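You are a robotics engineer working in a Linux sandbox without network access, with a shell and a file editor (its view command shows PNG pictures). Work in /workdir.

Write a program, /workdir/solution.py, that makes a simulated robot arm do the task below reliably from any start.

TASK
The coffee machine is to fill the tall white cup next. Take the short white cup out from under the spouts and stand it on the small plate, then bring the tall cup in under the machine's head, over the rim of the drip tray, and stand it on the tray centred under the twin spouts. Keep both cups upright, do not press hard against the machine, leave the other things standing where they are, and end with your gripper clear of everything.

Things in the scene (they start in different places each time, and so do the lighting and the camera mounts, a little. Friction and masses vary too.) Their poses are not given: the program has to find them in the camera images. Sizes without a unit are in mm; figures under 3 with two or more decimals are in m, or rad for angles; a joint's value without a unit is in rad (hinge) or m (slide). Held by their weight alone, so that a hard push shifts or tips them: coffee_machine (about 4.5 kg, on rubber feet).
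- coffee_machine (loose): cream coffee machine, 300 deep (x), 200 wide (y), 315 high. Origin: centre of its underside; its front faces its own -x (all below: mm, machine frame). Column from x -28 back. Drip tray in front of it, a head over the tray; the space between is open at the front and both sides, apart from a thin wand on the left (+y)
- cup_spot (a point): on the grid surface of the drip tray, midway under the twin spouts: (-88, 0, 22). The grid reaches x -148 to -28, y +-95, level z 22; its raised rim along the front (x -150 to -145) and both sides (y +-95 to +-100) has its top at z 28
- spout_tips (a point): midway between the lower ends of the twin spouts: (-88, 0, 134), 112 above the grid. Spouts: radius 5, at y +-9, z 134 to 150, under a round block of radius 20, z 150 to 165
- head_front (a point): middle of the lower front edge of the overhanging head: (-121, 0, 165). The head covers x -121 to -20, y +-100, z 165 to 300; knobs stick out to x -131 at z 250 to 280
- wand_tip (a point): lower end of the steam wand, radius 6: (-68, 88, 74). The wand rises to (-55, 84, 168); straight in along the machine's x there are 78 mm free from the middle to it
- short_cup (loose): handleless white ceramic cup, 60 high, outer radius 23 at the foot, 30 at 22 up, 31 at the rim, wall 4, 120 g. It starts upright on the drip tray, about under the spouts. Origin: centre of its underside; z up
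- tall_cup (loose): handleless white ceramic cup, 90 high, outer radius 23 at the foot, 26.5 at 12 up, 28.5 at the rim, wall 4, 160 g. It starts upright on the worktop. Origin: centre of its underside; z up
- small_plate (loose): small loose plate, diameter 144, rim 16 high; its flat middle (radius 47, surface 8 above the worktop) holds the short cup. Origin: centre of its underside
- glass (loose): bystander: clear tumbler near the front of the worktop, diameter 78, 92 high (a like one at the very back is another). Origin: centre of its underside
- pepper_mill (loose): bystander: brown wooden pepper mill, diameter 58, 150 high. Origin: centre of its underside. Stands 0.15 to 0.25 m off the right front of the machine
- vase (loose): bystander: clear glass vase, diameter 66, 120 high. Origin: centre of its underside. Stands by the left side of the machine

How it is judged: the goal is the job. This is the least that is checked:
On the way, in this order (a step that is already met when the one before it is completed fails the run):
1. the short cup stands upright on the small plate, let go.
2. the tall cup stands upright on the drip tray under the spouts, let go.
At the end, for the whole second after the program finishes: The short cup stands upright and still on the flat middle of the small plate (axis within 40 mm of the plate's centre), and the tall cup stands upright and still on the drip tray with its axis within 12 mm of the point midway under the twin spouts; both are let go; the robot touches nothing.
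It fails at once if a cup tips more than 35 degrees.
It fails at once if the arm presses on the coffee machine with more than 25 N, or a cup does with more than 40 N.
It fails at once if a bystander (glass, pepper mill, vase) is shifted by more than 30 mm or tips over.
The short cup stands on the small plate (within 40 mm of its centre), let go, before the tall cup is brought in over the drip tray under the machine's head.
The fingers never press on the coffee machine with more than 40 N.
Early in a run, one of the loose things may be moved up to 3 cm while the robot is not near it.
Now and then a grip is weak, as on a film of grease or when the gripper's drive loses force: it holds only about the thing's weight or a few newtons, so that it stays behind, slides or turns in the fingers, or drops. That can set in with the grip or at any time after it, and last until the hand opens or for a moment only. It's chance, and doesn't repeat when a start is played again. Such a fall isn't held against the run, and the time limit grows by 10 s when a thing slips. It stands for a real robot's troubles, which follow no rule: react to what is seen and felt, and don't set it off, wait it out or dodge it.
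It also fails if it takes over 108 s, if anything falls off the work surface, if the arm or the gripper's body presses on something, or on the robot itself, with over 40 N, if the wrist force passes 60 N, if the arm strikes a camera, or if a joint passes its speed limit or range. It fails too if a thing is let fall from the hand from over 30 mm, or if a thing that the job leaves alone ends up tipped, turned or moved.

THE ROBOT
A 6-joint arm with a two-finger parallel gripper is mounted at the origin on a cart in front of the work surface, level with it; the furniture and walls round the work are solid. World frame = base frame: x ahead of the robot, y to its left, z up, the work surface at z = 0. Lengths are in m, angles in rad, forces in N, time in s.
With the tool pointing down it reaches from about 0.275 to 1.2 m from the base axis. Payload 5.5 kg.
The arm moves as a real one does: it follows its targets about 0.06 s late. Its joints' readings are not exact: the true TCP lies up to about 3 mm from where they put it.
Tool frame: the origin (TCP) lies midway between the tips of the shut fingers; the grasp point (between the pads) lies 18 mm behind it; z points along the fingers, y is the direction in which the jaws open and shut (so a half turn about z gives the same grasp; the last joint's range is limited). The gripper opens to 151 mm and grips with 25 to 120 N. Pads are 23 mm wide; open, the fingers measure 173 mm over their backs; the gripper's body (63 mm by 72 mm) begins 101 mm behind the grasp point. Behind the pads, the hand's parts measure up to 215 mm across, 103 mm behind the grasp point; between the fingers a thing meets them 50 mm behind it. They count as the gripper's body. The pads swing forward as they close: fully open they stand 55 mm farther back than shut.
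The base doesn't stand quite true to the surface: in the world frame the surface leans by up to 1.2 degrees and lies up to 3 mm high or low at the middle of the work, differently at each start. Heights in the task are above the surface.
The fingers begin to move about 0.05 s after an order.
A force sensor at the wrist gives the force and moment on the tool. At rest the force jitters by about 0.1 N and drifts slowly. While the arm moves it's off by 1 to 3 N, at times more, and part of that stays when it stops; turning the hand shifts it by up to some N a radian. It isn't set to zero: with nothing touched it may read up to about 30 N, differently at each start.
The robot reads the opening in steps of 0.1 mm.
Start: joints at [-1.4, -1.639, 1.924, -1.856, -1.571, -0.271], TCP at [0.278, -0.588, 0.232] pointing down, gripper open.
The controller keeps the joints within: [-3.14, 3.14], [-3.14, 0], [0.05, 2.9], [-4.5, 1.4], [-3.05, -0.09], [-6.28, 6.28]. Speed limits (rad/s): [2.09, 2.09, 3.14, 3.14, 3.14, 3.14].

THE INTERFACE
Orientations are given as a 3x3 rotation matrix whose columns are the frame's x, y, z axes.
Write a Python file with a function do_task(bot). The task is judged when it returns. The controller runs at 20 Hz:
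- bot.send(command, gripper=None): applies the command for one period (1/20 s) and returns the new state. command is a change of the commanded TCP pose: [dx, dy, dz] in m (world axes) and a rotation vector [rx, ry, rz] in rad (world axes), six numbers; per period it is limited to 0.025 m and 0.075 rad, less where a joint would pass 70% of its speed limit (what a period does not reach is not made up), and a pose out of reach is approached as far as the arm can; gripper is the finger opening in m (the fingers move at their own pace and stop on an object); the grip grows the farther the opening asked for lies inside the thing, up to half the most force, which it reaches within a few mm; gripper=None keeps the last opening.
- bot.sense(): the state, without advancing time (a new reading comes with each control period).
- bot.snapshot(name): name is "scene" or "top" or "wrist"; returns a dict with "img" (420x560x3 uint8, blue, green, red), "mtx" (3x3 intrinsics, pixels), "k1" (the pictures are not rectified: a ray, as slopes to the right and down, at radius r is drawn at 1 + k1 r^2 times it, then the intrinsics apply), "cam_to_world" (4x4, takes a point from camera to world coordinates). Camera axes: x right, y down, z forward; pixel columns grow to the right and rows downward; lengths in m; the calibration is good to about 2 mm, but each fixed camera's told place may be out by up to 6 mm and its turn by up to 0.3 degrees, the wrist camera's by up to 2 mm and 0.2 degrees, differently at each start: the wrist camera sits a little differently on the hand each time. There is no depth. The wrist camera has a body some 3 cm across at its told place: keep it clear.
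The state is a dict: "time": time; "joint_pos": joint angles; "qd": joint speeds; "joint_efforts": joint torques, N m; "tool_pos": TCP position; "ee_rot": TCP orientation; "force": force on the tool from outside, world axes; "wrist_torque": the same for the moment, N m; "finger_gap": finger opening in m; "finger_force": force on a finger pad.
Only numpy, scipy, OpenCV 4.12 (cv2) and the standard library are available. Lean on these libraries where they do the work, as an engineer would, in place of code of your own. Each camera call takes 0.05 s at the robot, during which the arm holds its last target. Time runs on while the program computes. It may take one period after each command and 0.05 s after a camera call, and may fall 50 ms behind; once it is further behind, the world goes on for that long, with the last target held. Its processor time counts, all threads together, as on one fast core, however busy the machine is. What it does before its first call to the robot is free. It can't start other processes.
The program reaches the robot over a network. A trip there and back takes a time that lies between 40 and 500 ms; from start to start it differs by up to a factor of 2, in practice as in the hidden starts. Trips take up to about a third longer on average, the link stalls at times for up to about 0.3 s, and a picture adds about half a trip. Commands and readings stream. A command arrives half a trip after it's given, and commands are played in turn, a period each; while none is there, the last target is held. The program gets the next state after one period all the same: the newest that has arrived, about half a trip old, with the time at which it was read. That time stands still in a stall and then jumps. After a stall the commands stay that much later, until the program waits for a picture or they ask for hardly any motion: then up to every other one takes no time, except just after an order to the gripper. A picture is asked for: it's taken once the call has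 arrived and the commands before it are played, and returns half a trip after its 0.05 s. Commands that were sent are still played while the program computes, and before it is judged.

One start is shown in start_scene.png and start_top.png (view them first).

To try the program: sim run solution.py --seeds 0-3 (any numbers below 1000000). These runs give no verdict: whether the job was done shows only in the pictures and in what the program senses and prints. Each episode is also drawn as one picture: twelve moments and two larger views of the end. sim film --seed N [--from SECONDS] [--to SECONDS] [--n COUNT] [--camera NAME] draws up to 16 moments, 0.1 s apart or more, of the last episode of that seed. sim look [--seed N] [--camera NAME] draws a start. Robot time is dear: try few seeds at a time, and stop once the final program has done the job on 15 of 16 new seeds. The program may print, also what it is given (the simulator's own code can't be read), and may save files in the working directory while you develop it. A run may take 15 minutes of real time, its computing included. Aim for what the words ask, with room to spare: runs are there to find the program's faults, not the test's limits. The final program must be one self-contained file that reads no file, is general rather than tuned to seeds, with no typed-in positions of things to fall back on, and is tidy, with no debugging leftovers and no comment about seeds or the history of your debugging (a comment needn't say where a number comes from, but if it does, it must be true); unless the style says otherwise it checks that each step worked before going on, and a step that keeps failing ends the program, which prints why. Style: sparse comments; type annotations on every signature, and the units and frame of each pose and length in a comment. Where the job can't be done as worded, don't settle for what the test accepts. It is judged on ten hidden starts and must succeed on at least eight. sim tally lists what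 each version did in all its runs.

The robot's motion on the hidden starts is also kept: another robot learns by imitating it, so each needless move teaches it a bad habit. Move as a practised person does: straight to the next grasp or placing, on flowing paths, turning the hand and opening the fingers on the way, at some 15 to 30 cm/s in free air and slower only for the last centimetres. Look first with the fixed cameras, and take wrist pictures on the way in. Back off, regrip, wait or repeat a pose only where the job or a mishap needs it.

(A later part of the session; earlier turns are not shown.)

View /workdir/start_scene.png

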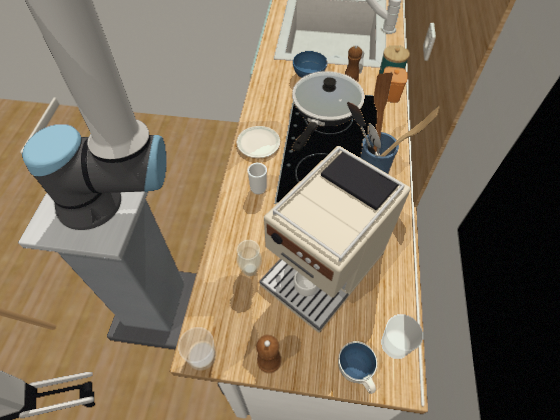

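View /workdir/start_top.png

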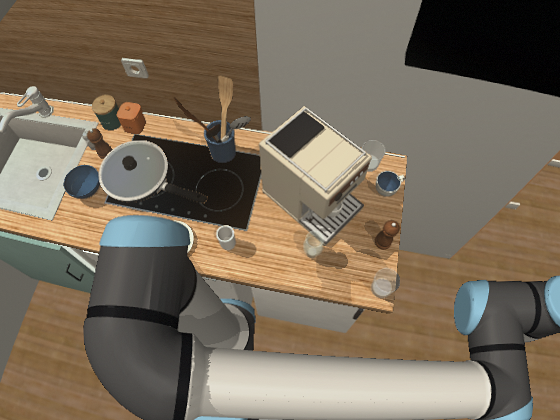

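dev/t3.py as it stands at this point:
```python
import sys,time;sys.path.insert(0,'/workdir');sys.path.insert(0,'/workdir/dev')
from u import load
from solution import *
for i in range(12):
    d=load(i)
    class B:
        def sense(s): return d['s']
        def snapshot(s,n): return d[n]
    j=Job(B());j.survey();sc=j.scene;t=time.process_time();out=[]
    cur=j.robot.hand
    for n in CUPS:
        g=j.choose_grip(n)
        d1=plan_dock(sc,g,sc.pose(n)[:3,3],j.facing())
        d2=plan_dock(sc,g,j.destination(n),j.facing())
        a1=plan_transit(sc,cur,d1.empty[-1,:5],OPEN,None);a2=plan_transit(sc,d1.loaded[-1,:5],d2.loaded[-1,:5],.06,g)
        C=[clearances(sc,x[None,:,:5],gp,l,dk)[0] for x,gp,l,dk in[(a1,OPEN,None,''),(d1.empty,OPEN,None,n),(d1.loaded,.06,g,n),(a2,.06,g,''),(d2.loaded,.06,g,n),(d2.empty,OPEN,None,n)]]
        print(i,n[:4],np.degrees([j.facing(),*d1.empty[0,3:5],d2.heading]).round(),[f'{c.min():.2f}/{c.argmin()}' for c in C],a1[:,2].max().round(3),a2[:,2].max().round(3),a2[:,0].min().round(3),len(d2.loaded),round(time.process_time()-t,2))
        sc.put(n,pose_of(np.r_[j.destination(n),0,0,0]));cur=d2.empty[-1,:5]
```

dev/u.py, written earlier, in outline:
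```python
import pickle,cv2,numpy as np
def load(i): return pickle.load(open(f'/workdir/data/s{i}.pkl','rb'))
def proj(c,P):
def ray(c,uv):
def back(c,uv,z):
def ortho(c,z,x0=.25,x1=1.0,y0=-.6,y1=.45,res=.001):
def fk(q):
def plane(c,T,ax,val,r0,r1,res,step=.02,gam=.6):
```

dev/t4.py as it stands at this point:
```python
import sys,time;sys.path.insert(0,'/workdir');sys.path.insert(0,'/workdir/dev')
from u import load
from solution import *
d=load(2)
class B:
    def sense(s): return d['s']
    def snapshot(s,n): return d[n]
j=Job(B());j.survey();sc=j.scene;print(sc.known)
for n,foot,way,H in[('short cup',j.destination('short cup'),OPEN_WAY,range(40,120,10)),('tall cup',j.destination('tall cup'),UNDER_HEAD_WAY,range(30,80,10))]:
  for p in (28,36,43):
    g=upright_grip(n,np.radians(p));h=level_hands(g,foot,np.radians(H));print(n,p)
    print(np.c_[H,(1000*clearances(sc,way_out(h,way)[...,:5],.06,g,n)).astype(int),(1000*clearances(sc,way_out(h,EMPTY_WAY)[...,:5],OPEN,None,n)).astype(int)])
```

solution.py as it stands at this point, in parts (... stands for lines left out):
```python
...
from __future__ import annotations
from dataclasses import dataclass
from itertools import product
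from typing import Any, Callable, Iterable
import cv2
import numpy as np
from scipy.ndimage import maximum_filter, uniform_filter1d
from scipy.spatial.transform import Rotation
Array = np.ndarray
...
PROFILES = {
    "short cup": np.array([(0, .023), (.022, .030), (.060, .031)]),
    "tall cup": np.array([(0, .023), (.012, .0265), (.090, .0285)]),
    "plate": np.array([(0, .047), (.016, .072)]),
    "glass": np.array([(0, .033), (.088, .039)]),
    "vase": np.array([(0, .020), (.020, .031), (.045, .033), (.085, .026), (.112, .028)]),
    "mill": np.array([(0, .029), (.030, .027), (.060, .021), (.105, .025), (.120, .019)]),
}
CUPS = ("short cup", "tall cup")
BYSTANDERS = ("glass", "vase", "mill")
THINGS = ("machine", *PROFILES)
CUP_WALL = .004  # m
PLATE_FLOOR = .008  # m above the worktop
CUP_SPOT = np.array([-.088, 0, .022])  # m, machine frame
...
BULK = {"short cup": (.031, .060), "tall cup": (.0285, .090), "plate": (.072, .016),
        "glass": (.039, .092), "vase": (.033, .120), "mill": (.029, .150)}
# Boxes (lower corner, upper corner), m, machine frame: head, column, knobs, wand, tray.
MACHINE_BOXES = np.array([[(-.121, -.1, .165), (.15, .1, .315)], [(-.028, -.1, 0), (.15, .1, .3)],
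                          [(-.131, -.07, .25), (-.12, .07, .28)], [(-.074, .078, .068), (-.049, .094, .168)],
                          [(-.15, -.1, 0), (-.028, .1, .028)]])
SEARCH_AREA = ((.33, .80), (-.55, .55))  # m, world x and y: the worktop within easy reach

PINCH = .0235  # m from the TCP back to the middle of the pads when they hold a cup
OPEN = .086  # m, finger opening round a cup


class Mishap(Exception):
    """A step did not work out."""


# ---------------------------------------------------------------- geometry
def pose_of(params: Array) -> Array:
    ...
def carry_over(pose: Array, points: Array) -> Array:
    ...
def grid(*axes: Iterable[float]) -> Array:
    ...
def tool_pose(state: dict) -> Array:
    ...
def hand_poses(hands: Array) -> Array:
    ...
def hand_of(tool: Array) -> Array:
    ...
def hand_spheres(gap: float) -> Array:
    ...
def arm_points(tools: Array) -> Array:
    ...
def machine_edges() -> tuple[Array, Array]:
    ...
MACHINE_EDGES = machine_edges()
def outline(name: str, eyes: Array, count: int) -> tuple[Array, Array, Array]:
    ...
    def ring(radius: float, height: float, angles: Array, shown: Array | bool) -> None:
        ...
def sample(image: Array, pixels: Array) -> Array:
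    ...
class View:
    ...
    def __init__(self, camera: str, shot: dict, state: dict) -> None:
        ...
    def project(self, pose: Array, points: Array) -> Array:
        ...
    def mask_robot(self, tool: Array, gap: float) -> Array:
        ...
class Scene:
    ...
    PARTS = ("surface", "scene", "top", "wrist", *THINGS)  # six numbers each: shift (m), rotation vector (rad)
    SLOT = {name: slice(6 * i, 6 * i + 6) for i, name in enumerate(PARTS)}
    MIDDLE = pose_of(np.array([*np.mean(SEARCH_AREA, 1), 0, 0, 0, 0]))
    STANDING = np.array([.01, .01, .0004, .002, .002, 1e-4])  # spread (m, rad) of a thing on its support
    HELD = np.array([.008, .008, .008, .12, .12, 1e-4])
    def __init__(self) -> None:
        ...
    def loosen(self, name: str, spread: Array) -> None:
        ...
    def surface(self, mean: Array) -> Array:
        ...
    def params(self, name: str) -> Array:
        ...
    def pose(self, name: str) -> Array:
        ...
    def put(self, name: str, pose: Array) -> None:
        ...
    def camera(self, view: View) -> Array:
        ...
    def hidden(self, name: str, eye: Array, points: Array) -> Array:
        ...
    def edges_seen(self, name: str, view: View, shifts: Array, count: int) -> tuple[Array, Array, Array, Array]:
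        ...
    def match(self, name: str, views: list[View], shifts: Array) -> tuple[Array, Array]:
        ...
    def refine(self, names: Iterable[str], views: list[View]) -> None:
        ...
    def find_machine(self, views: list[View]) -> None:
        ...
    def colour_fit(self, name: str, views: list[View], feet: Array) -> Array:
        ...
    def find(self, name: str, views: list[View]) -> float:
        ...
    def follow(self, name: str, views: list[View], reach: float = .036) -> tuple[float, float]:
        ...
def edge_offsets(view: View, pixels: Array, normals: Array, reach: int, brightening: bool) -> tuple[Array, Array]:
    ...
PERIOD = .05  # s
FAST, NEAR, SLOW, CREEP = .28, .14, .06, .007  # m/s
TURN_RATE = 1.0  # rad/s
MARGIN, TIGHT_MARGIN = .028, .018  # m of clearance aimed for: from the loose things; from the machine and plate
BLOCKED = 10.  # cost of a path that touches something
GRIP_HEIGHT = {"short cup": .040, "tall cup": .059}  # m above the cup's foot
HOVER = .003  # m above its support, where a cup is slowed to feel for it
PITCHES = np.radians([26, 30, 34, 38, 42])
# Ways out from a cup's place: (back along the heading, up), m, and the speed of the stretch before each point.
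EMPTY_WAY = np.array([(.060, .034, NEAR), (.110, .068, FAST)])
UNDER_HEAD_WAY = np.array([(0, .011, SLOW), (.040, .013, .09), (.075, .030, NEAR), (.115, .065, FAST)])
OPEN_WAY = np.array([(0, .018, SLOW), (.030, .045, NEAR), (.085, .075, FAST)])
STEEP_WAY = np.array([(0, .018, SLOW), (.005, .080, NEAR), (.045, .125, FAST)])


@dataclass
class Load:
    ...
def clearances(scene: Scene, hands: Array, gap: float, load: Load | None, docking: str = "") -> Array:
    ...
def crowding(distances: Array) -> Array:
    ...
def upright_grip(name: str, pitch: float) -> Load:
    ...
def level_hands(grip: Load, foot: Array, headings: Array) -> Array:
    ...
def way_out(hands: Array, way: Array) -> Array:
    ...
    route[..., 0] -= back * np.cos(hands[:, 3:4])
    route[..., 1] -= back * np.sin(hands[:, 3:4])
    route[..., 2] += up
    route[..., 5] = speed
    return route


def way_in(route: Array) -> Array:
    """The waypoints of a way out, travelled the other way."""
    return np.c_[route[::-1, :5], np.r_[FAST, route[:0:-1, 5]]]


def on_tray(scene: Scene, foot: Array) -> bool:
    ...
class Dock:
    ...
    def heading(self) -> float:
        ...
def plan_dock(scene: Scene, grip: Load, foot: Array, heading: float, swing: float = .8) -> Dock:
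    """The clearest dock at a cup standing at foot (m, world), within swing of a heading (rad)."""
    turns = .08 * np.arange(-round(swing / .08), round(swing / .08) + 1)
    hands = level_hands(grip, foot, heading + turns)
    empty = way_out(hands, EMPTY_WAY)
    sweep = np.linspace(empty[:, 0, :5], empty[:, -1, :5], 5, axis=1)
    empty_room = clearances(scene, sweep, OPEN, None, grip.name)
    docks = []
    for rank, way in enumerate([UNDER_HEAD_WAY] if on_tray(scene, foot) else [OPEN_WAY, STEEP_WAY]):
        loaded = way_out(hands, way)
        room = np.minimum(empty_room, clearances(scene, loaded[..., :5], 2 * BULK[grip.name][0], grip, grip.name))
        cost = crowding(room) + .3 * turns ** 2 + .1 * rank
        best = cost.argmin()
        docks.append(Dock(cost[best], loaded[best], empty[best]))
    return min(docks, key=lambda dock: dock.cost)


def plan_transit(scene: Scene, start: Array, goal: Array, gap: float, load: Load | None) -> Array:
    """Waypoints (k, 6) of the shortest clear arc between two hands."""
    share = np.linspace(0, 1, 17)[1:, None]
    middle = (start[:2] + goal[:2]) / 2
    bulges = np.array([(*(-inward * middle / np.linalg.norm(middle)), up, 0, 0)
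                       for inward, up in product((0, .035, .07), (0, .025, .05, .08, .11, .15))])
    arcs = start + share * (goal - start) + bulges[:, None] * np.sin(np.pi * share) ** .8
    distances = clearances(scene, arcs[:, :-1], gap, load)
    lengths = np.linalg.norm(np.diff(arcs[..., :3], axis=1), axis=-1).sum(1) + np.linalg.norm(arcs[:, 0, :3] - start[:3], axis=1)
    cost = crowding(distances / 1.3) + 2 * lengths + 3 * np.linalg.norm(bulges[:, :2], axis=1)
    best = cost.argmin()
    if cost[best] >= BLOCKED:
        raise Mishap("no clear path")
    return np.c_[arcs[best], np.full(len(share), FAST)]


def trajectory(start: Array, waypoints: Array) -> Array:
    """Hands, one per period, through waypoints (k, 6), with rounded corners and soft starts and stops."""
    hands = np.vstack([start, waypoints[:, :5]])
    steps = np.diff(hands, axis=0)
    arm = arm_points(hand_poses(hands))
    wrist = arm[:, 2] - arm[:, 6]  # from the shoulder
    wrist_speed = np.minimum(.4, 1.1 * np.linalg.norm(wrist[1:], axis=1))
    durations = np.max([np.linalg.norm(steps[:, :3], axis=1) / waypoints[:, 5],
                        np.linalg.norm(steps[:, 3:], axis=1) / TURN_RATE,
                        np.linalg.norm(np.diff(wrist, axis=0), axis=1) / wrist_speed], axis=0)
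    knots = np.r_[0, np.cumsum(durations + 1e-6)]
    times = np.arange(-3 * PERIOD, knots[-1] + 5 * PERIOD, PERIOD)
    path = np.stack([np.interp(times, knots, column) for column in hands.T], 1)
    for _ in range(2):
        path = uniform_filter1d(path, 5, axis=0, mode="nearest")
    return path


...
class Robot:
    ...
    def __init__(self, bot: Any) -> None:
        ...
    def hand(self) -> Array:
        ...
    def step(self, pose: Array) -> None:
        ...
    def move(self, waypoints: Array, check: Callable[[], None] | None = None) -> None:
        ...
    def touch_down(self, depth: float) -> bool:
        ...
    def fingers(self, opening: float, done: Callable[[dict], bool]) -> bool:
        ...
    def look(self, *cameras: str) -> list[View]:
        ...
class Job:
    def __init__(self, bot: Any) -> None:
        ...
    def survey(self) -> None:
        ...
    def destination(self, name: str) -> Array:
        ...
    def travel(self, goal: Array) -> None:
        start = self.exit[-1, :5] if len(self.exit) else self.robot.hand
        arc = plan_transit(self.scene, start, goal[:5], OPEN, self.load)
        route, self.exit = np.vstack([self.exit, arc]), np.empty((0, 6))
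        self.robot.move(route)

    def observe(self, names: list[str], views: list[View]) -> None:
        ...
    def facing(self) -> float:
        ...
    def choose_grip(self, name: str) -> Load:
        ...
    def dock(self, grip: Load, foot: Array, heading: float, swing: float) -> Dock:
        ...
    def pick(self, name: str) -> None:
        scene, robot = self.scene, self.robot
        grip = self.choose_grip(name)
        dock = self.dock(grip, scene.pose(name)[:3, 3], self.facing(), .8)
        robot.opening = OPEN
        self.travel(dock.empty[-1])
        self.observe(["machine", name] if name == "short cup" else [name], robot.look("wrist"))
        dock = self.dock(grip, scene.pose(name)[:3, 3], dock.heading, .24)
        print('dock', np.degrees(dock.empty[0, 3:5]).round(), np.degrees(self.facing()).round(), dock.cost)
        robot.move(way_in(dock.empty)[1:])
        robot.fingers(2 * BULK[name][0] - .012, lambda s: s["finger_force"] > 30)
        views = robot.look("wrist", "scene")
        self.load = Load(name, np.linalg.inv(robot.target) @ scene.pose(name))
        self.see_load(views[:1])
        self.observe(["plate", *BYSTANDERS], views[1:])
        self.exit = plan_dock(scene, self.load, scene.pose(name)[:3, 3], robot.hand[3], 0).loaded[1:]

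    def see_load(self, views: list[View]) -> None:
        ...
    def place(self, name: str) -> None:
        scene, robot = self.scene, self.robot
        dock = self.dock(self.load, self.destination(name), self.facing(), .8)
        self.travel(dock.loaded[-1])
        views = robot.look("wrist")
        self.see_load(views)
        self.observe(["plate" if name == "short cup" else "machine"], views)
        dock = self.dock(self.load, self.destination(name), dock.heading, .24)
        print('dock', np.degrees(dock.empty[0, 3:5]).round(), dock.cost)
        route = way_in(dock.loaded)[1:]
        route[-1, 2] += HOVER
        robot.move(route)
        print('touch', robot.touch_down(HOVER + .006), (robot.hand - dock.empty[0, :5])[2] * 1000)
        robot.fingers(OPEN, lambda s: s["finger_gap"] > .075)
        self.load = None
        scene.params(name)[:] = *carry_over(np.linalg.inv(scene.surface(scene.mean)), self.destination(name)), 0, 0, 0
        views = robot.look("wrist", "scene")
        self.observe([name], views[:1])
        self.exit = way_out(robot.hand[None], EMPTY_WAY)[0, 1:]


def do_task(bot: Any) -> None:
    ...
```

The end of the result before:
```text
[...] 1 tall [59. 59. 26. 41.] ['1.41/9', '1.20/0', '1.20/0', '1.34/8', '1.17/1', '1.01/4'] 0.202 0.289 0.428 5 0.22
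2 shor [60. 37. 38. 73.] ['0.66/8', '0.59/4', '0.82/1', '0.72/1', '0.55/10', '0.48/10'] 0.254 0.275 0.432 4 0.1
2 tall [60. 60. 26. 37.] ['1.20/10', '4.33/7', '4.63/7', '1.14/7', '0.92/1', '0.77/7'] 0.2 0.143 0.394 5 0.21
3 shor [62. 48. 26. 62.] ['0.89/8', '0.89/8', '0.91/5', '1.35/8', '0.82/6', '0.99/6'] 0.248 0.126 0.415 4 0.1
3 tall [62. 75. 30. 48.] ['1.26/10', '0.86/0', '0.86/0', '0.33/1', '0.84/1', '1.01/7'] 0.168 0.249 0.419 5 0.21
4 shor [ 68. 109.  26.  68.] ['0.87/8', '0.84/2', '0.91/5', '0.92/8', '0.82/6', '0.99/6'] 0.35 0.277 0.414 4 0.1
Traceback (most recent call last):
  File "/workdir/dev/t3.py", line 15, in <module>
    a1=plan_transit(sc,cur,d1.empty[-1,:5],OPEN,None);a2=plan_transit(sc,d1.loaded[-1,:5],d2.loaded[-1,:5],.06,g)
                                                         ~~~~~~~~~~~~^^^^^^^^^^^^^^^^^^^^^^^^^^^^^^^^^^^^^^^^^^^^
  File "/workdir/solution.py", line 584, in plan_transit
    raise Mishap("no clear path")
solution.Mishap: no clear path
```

```bash
cd /workdir; python3 - <<'E'
s=open('dev/part2.py').read()
a=s.index("    share = np.linspace(0, 1, 17)");b=s.index("def trajectory")
s=s[:a]+'''    phase = np.linspace(0, np.pi, 19)[:, None]
    line = start + (1 - np.cos(phase)) / 2 * (goal - start)
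    middle = (start[:2] + goal[:2]) / 2
    options = grid((0, .035, .07), min(start[2], goal[2]) + .025 * np.arange(9), (.7, 1.8))
    arcs = np.repeat(line[None], len(options), 0)
    for arc, (inward, height, pointedness) in zip(arcs, options):  # towards the base and up, m
        bulge = np.abs(np.sin(phase)) ** pointedness
        arc[:, :2] -= inward * bulge * middle / np.linalg.norm(middle)
        arc[:, 2:3] += bulge * np.maximum(height - line[:, 2:3], 0)
    lengths = np.linalg.norm(np.diff(arcs[..., :3], axis=1), axis=-1).sum(1)
    cost = crowding(clearances(scene, arcs[:, 1:-1], gap, load) / 1.2) + 2 * lengths + 2 * options[:, 0]
    if cost.min() >= BLOCKED:
        raise Mishap("no clear path")
    return np.c_[arcs[cost.argmin(), 1:], np.full(len(phase) - 1, FAST)]


'''+s[b:]
s=s.replace("    turns = .08 * np.arange(-round(swing / .08), round(swing / .08) + 1)\n","    turns = .08 * np.arange(-round(swing / .08), round(swing / .08) + 1)\n    turns = turns[(heading + turns < MAX_HEADING) | (turns <= 0)]\n")
s=s.replace("PITCHES =","MAX_HEADING = 1.6  # rad; beyond it the wrist would reach in over the back of the worktop\nPITCHES =")
s=s.replace("self.scene, start, goal[:5], OPEN, self.load","self.scene, start, goal[:5], self.robot.opening, self.load")
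open('dev/part2.py','w').write(s)
E
cat dev/part1.py dev/part2.py > solution.py; cat solution.py dev/rec.py > dev/cur.py;OMP_NUM_THREADS=1 python3 dev/t3.py
```

```text
0 shor [52. 38. 26. 52.] ['1.12/8', '1.07/5', '0.91/5', '1.51/8', '0.82/6', '0.99/6'] 0.255 0.126 0.39 4 0.14
0 tall [52. 61. 26. 38.] ['1.15/9', '1.34/0', '1.34/0', '1.21/1', '1.20/1', '1.09/4'] 0.164 0.237 0.452 5 0.28
1 shor [59. 41. 26. 59.] ['0.96/8', '0.96/8', '0.92/5', '1.32/8', '0.82/6', '0.99/6'] 0.255 0.125 0.381 4 0.13
1 tall [59. 59. 26. 41.] ['1.29/9', '1.20/0', '1.20/0', '0.82/1', '1.17/1', '1.01/4'] 0.192 0.235 0.438 5 0.27
2 shor [60. 37. 38. 73.] ['0.66/8', '0.59/4', '0.82/1', '0.89/10', '0.55/10', '0.48/10'] 0.255 0.224 0.416 4 0.13
2 tall [60. 60. 26. 37.] ['1.04/10', '4.33/7', '4.63/7', '1.14/7', '0.92/1', '0.77/7'] 0.169 0.143 0.382 5 0.26
3 shor [62. 48. 26. 62.] ['0.89/8', '0.89/8', '0.91/5', '1.34/8', '0.82/6', '0.99/6'] 0.255 0.127 0.415 4 0.14
3 tall [62. 75. 30. 48.] ['1.12/9', '0.86/0', '0.86/0', '0.92/8', '0.84/1', '1.01/7'] 0.162 0.232 0.403 5 0.29
4 shor [68. 54. 42. 68.] ['-0.18/8', '-0.18/8', '-0.36/8', '0.80/8', '0.73/6', '0.98/6'] 0.281 0.252 0.406 4 0.13
4 tall [68. 73. 30. 36.] ['1.04/10', '0.67/9', '0.71/0', '0.45/7', '0.45/7', '0.20/7'] 0.17 0.284 0.411 5 0.26
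5 shor [55. 46. 26. 55.] ['1.12/8', '1.07/5', '0.91/5', '1.55/8', '0.82/6', '0.99/6'] 0.255 0.123 0.385 4 0.13
5 tall [55. 69. 30. 46.] ['1.37/10', '0.84/0', '0.84/0', '1.17/1', '0.99/1', '1.10/4'] 0.185 0.239 0.43 5 0.27
6 shor [68. 40. 34. 72.] ['0.32/8', '0.32/8', '0.74/8', '1.12/9', '0.67/10', '0.67/10'] 0.255 0.249 0.435 4 0.12
6 tall [68. 68. 26. 40.] ['1.27/9', '4.76/7', '5.04/7', '0.77/7', '0.73/7', '0.36/8'] 0.167 0.146 0.394 5 0.24
7 shor [55. 37. 26. 64.] ['1.45/8', '1.03/4', '0.91/5', '1.21/9', '0.82/6', '0.99/6'] 0.255 0.224 0.415 4 0.15
7 tall [55. 78. 26. 37.] ['1.14/9', '1.09/10', '1.09/10', '1.02/1', '1.06/1', '1.02/4'] 0.131 0.263 0.416 5 0.28
8 shor [56. 47. 26. 56.] ['0.97/8', '0.97/8', '0.93/5', '1.43/8', '0.82/6', '0.99/6'] 0.255 0.127 0.396 4 0.14
8 tall [56. 74. 34. 47.] ['1.25/10', '1.08/9', '1.08/9', '1.06/8', '0.79/1', '1.12/7'] 0.167 0.233 0.425 5 0.27
9 shor [65. 46. 42. 65.] ['0.13/8', '0.13/8', '0.20/8', '0.99/8', '0.73/6', '0.98/6'] 0.256 0.252 0.421 4 0.13
9 tall [65. 69. 42. 65.] ['1.13/10', '1.04/0', '1.04/0', '0.56/1', '0.44/7', '0.70/7'] 0.17 0.258 0.416 5 0.26
10 shor [54. 31. 26. 63.] ['1.18/8', '0.91/4', '0.91/5', '1.08/9', '0.82/6', '0.99/6'] 0.255 0.225 0.43 4 0.12
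10 tall [54. 77. 26. 31.] ['1.40/11', '1.16/10', '1.16/10', '0.98/1', '1.03/1', '0.90/4'] 0.132 0.239 0.442 5 0.25
11 shor [62. 39. 38. 71.] ['0.75/8', '0.68/4', '0.85/5', '1.06/9', '0.75/6', '0.72/7'] 0.255 0.22 0.411 4 0.13
11 tall [62. 62. 26. 39.] ['1.12/7', '0.96/0', '0.96/0', '0.94/1', '1.00/1', '0.76/7'] 0.138 0.232 0.411 5 0.26
```

```bash
cd /workdir; python3 - <<'E'
s=open('dev/part1.py').read()
s=s.replace("OPEN = .086  # m, finger opening round a cup\n",'OPEN = {"short cup": .080, "tall cup": .076}  # m, finger opening round a cup\n')
open('dev/part1.py','w').write(s)
s=open('dev/part2.py').read()
s=s.replace("EMPTY_WAY = np.array([(.060, .034, NEAR), (.110, .068, FAST)])\n","")
s=s.replace("UNDER_HEAD_WAY = np.array([(0, .011, SLOW), (.040, .013, .09), (.075, .030, NEAR), (.115, .065, FAST)])",
'''UNDER_HEAD_WAY = {
    "short cup": np.array([(0, .011, SLOW), (.035, .030, .10), (.075, .060, NEAR), (.105, .090, FAST)]),
    "tall cup": np.array([(0, .011, SLOW), (.040, .013, .09), (.072, .036, NEAR), (.108, .075, FAST)])}''')
s=s.replace("[UNDER_HEAD_WAY] if","[UNDER_HEAD_WAY[grip.name]] if")
s=s.replace("def way_in(",'''def empty_way(pitch: float) -> Array:
    """The open hand's way out: straight back along the fingers."""
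    slope = max(pitch, .55)
    return np.array([(length * np.cos(slope), length * np.sin(slope), speed)
                     for length, speed in ((.07, NEAR), (.125, FAST))])


def way_in(''')
s=s.replace("way_out(hands, EMPTY_WAY)","way_out(hands, empty_way(hands[0, 4]))").replace("way_out(robot.hand[None], EMPTY_WAY)","way_out(robot.hand[None], empty_way(robot.hand[4]))")
s=s.replace("sweep, OPEN,","sweep, OPEN[grip.name],").replace("robot.opening = OPEN","robot.opening = OPEN[name]").replace('robot.fingers(OPEN, lambda s: s["finger_gap"] > .075)','robot.fingers(OPEN[name], lambda s: s["finger_gap"] > OPEN[name] - .01)')
open('dev/part2.py','w').write(s)
E
sed -i 's/OPEN,/OPEN[n],/g' dev/t3.py
cat dev/part1.py dev/part2.py > solution.py; cat solution.py dev/rec.py > dev/cur.py;OMP_NUM_THREADS=1 python3 dev/t3.py
cat > dev/t4.py <<'E'
import sys,time;sys.path.insert(0,'/workdir');sys.path.insert(0,'/workdir/dev')
from u import load
from solution import *
d=load(4)
class B:
    def sense(s): return d['s']
    def snapshot(s,n): return d[n]
j=Job(B());j.survey();sc=j.scene;print(sc.known);H=np.arange(25,80,8)
for n,foot in[('short cup',j.destination('tall cup')),('tall cup',j.destination('tall cup'))]:
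  for p in (26,34,42):
    g=upright_grip(n,np.radians(p));h=level_hands(g,foot,np.radians(H));print(n,p);c=[1,2,3,4,5,-3,-2] if n[0]=='s' else [1,2,3,4,5,7,8]
    print(np.c_[H,clearances(sc,way_out(h,UNDER_HEAD_WAY[n])[...,:5],.06,g,n)[:,c],clearances(sc,way_out(h,empty_way(np.radians(p)))[...,:5],OPEN[n],None,n)[:,c]].round(1))
E
python3 dev/t4.py
```

```text
0 shor [52. 38. 26. 52.] ['1.18/8', '1.03/5', '0.91/5', '1.52/8', '0.82/6', '0.94/6'] 0.255 0.151 0.39 4 0.12
0 tall [52. 61. 26. 38.] ['1.15/9', '1.34/0', '1.34/0', '0.93/1', '1.20/1', '1.27/7'] 0.162 0.237 0.452 5 0.25
1 shor [59. 41. 26. 59.] ['1.08/8', '1.03/5', '0.92/5', '1.30/8', '0.82/6', '0.94/6'] 0.255 0.15 0.381 4 0.13
1 tall [59. 59. 26. 41.] ['1.34/9', '1.20/0', '1.20/0', '1.05/8', '1.17/1', '1.19/7'] 0.189 0.26 0.428 5 0.27
2 shor [60. 51. 42. 69.] ['0.54/8', '0.54/8', '0.58/8', '0.99/1', '0.73/6', '0.91/6'] 0.255 0.226 0.413 4 0.12
2 tall [60. 60. 26. 37.] ['1.17/10', '4.44/7', '4.63/7', '1.20/7', '0.92/1', '0.85/7'] 0.168 0.153 0.382 5 0.25
3 shor [62. 48. 26. 62.] ['1.01/8', '1.01/8', '0.91/5', '1.35/8', '0.82/6', '0.94/6'] 0.255 0.151 0.415 4 0.13
3 tall [62. 75. 30. 48.] ['1.31/10', '0.86/0', '0.86/0', '0.73/1', '0.84/1', '1.15/7'] 0.184 0.232 0.403 5 0.27
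4 shor [68. 50. 42. 68.] ['0.40/8', '0.40/8', '0.27/8', '0.96/8', '0.73/6', '0.91/6'] 0.255 0.202 0.406 4 0.13
4 tall [68. 77. 34. 45.] ['1.24/10', '0.97/9', '0.97/9', '0.36/7', '0.13/7', '0.25/7'] 0.178 0.259 0.419 5 0.26
5 shor [55. 46. 26. 55.] ['1.17/8', '1.02/5', '0.91/5', '1.56/8', '0.82/6', '0.94/6'] 0.255 0.148 0.385 4 0.13
5 tall [55. 69. 34. 51.] ['1.39/10', '1.02/0', '1.02/0', '0.73/1', '0.82/1', '0.99/7'] 0.182 0.239 0.432 5 0.27
6 shor [68. 49. 42. 68.] ['0.37/8', '0.37/8', '0.27/8', '0.38/1', '0.73/6', '0.91/6'] 0.255 0.224 0.432 4 0.12
6 tall [68. 68. 26. 40.] ['1.32/10', '4.86/7', '5.04/7', '0.81/7', '0.77/7', '0.47/7'] 0.176 0.186 0.394 5 0.23
7 shor [55. 41. 26. 64.] ['0.99/8', '0.99/8', '0.92/5', '1.11/1', '0.82/6', '0.94/6'] 0.255 0.224 0.419 4 0.14
7 tall [55. 78. 26. 41.] ['1.27/11', '1.09/10', '1.09/10', '1.31/8', '1.14/1', '1.10/7'] 0.128 0.238 0.407 5 0.28
8 shor [56. 47. 26. 56.] ['1.10/8', '1.05/5', '0.93/5', '1.47/8', '0.82/6', '0.94/6'] 0.255 0.152 0.396 4 0.13
8 tall [56. 74. 34. 51.] ['1.28/10', '1.08/9', '1.08/9', '1.03/1', '0.91/1', '1.00/7'] 0.165 0.233 0.427 5 0.26
9 shor [65. 51. 42. 65.] ['0.97/8', '0.92/8', '0.84/5', '1.07/8', '0.73/6', '0.91/6'] 0.255 0.177 0.413 4 0.12
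9 tall [65. 74. 34. 46.] ['1.31/10', '1.04/0', '1.04/0', '0.71/7', '0.59/1', '0.57/7'] 0.178 0.258 0.42 5 0.25
10 shor [54. 31. 26. 63.] ['1.22/8', '1.02/5', '0.91/5', '0.97/1', '0.82/6', '0.94/6'] 0.255 0.226 0.43 4 0.14
10 tall [54. 77. 26. 36.] ['1.25/11', '1.16/10', '1.16/10', '1.02/1', '1.15/1', '0.91/7'] 0.129 0.264 0.434 5 0.28
11 shor [62. 57. 42. 71.] ['1.16/8', '0.93/8', '0.83/5', '0.50/1', '0.73/6', '0.91/6'] 0.255 0.22 0.415 4 0.13
11 tall [62. 62. 26. 39.] ['1.38/7', '0.96/0', '0.96/0', '1.01/8', '1.00/1', '0.96/7'] 0.147 0.257 0.409 5 0.26
['machine', 'plate', 'tall cup', 'mill', 'vase', 'glass', 'short cup']
short cup 26
[[25.   0.6  1.   3.   0.4  0.9  1.5  0.1  1.3  0.8  3.2 -0.2  1.1  1.2 -0.2]
 [33.   1.1  1.2  3.5  0.6  0.9  0.7  0.5  1.5  1.1  3.6  0.2  1.1  0.3  0.2]
 [41.   1.6  1.4  4.   1.1  0.9  0.1  1.2  1.9  1.4  4.1  0.8  1.1 -0.4  0.7]
 [49.   1.9  1.6  4.3  1.5  0.9 -0.4  1.6  2.5  1.7  4.5  1.2  1.  -0.4  1.3]
 [57.   2.2  1.9  4.5  1.8  0.9 -1.3  2.   2.8  2.   4.7  1.3  1.  -1.3  1.7]
 [65.   2.4  2.2  4.6  1.8  0.9 -1.5  2.3  3.   2.4  4.7  1.3  1.  -1.5  1.9]
 [73.   2.4  2.1  4.5  1.8  0.9 -1.5  2.5  2.9  2.3  4.6  1.4  1.  -1.5  2.1]]
short cup 34
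[[25.   0.4  1.   1.8  0.4  0.9  1.5  0.3  0.7  0.8  1.8 -0.1  1.   1.1 -0.1]
 [33.   0.9  1.2  2.3  0.6  0.9  0.8  0.7  0.9  1.1  2.3  0.1  1.   0.3  0.2]
 [41.   1.2  1.4  2.7  0.9  0.9  0.3  1.2  1.3  1.4  2.7  0.6  1.  -0.4  0.7]
 [49.   1.5  1.6  3.   1.3  0.9 -0.1  1.6  1.9  1.7  3.   1.1  1.  -0.4  1.3]
 [57.   1.7  1.9  3.2  1.8  0.9 -0.6  2.   2.1  2.   3.2  1.3  1.  -0.6  1.7]
 [65.   1.9  2.2  3.2  1.8  0.9 -0.9  2.3  2.4  2.4  3.2  1.3  1.  -0.9  1.9]
 [73.   1.8  2.1  3.1  1.8  0.9 -0.9  2.4  2.3  2.3  3.1  1.4  1.  -0.9  2.1]]
short cup 42
[[25.  -0.2  1.   0.7  0.3  0.8  1.5  0.5 -0.3  0.8  0.7 -0.1  1.   1.2  0.3]
 [33.   0.1  1.2  1.1  0.6  0.8  1.   0.8  0.1  1.1  1.1  0.1  1.   0.7  0.5]
 [41.   0.5  1.4  1.4  0.8  0.8  0.5  1.2  0.4  1.3  1.4  0.4  1.   0.4  0.8]
 [49.   0.7  1.6  1.6  1.2  0.8  0.3  1.6  1.   1.7  1.6  0.9  1.   0.4  1.3]
 [57.   1.   1.9  1.7  1.6  0.8  0.1  2.   1.4  2.   1.7  1.3  1.   0.1  1.7]
 [65.   1.2  2.2  1.7  1.8  0.8 -0.1  2.3  1.7  2.4  1.7  1.3  1.  -0.1  1.9]
 [73.   1.1  2.1  1.7  1.8  0.8 -0.1  2.4  1.6  2.3  1.7  1.4  1.  -0.1  2.1]]
tall cup 26
[[25.   0.5  1.   2.9  0.4  2.   1.5 -0.   0.4  0.9  2.9 -0.1  2.1  1.3 -0. ]
 [33.   0.7  1.2  3.4  0.6  2.   0.8  0.5  0.7  1.1  3.4  0.3  2.1  0.4  0.3]
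 [41.   0.9  1.4  3.9  1.1  2.   0.2  1.1  1.3  1.4  3.9  0.8  2.1 -0.2  0.8]
 [49.   1.2  1.6  4.2  1.5  2.  -0.3  1.6  1.7  1.7  4.3  1.3  2.1 -0.3  1.4]
 [57.   1.3  1.9  4.4  1.8  2.  -1.   2.   1.9  2.   4.5  1.4  2.1 -0.9  1.7]
 [65.   1.5  2.2  4.5  1.8  2.  -1.3  2.3  2.1  2.3  4.5  1.4  2.1 -1.3  2. ]
 [73.   1.4  2.1  4.4  1.8  2.  -1.3  2.5  2.   2.2  4.4  1.4  2.1 -1.3  2.2]]
tall cup 34
[[25.  -0.2  1.   1.8  0.4  1.9  1.5  0.2 -0.   0.9  1.8  0.   2.1  1.3  0.3]
 [33.   0.   1.2  2.3  0.6  1.9  0.9  0.6  0.1  1.1  2.3  0.2  2.1  0.6  0.5]
 [41.   0.3  1.4  2.7  0.9  1.9  0.4  1.1  0.8  1.4  2.7  0.6  2.1  0.3  0.9]
 [49.   0.6  1.6  3.   1.4  1.9 -0.1  1.6  1.   1.7  3.   1.2  2.   0.2  1.4]
 [57.   0.8  1.9  3.2  1.8  1.9 -0.5  2.   1.3  2.   3.2  1.4  2.  -0.2  1.7]
 [65.   1.   2.2  3.2  1.8  1.9 -0.7  2.3  1.5  2.3  3.2  1.4  2.  -0.4  2. ]
 [73.   0.9  2.1  3.1  1.8  1.9 -0.7  2.4  1.4  2.2  3.1  1.4  2.  -0.4  2.2]]
tall cup 42
[[25.  -0.6  1.1  0.7  0.3  1.9  1.5  0.4 -0.6  0.9  0.7 -0.   2.   1.5  0.9]
 [33.  -0.6  1.2  1.1  0.6  1.9  1.   0.7 -0.5  1.1  1.1  0.2  2.   1.2  1. ]
 [41.  -0.2  1.4  1.4  0.8  1.9  0.6  1.2  0.   1.4  1.4  0.5  2.   1.   1.2]
 [49.  -0.1  1.7  1.6  1.2  1.9  0.2  1.6  0.4  1.7  1.6  0.9  2.   0.9  1.6]
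 [57.   0.2  1.9  1.7  1.6  1.9  0.1  2.   0.6  2.   1.7  1.4  2.   0.6  1.8]
 [65.   0.4  2.2  1.8  1.8  1.9 -0.1  2.3  0.9  2.3  1.8  1.4  2.   0.4  2. ]
 [73.   0.4  2.1  1.7  1.8  1.9 -0.   2.4  0.8  2.2  1.7  1.4  2.   0.4  2.2]]
```

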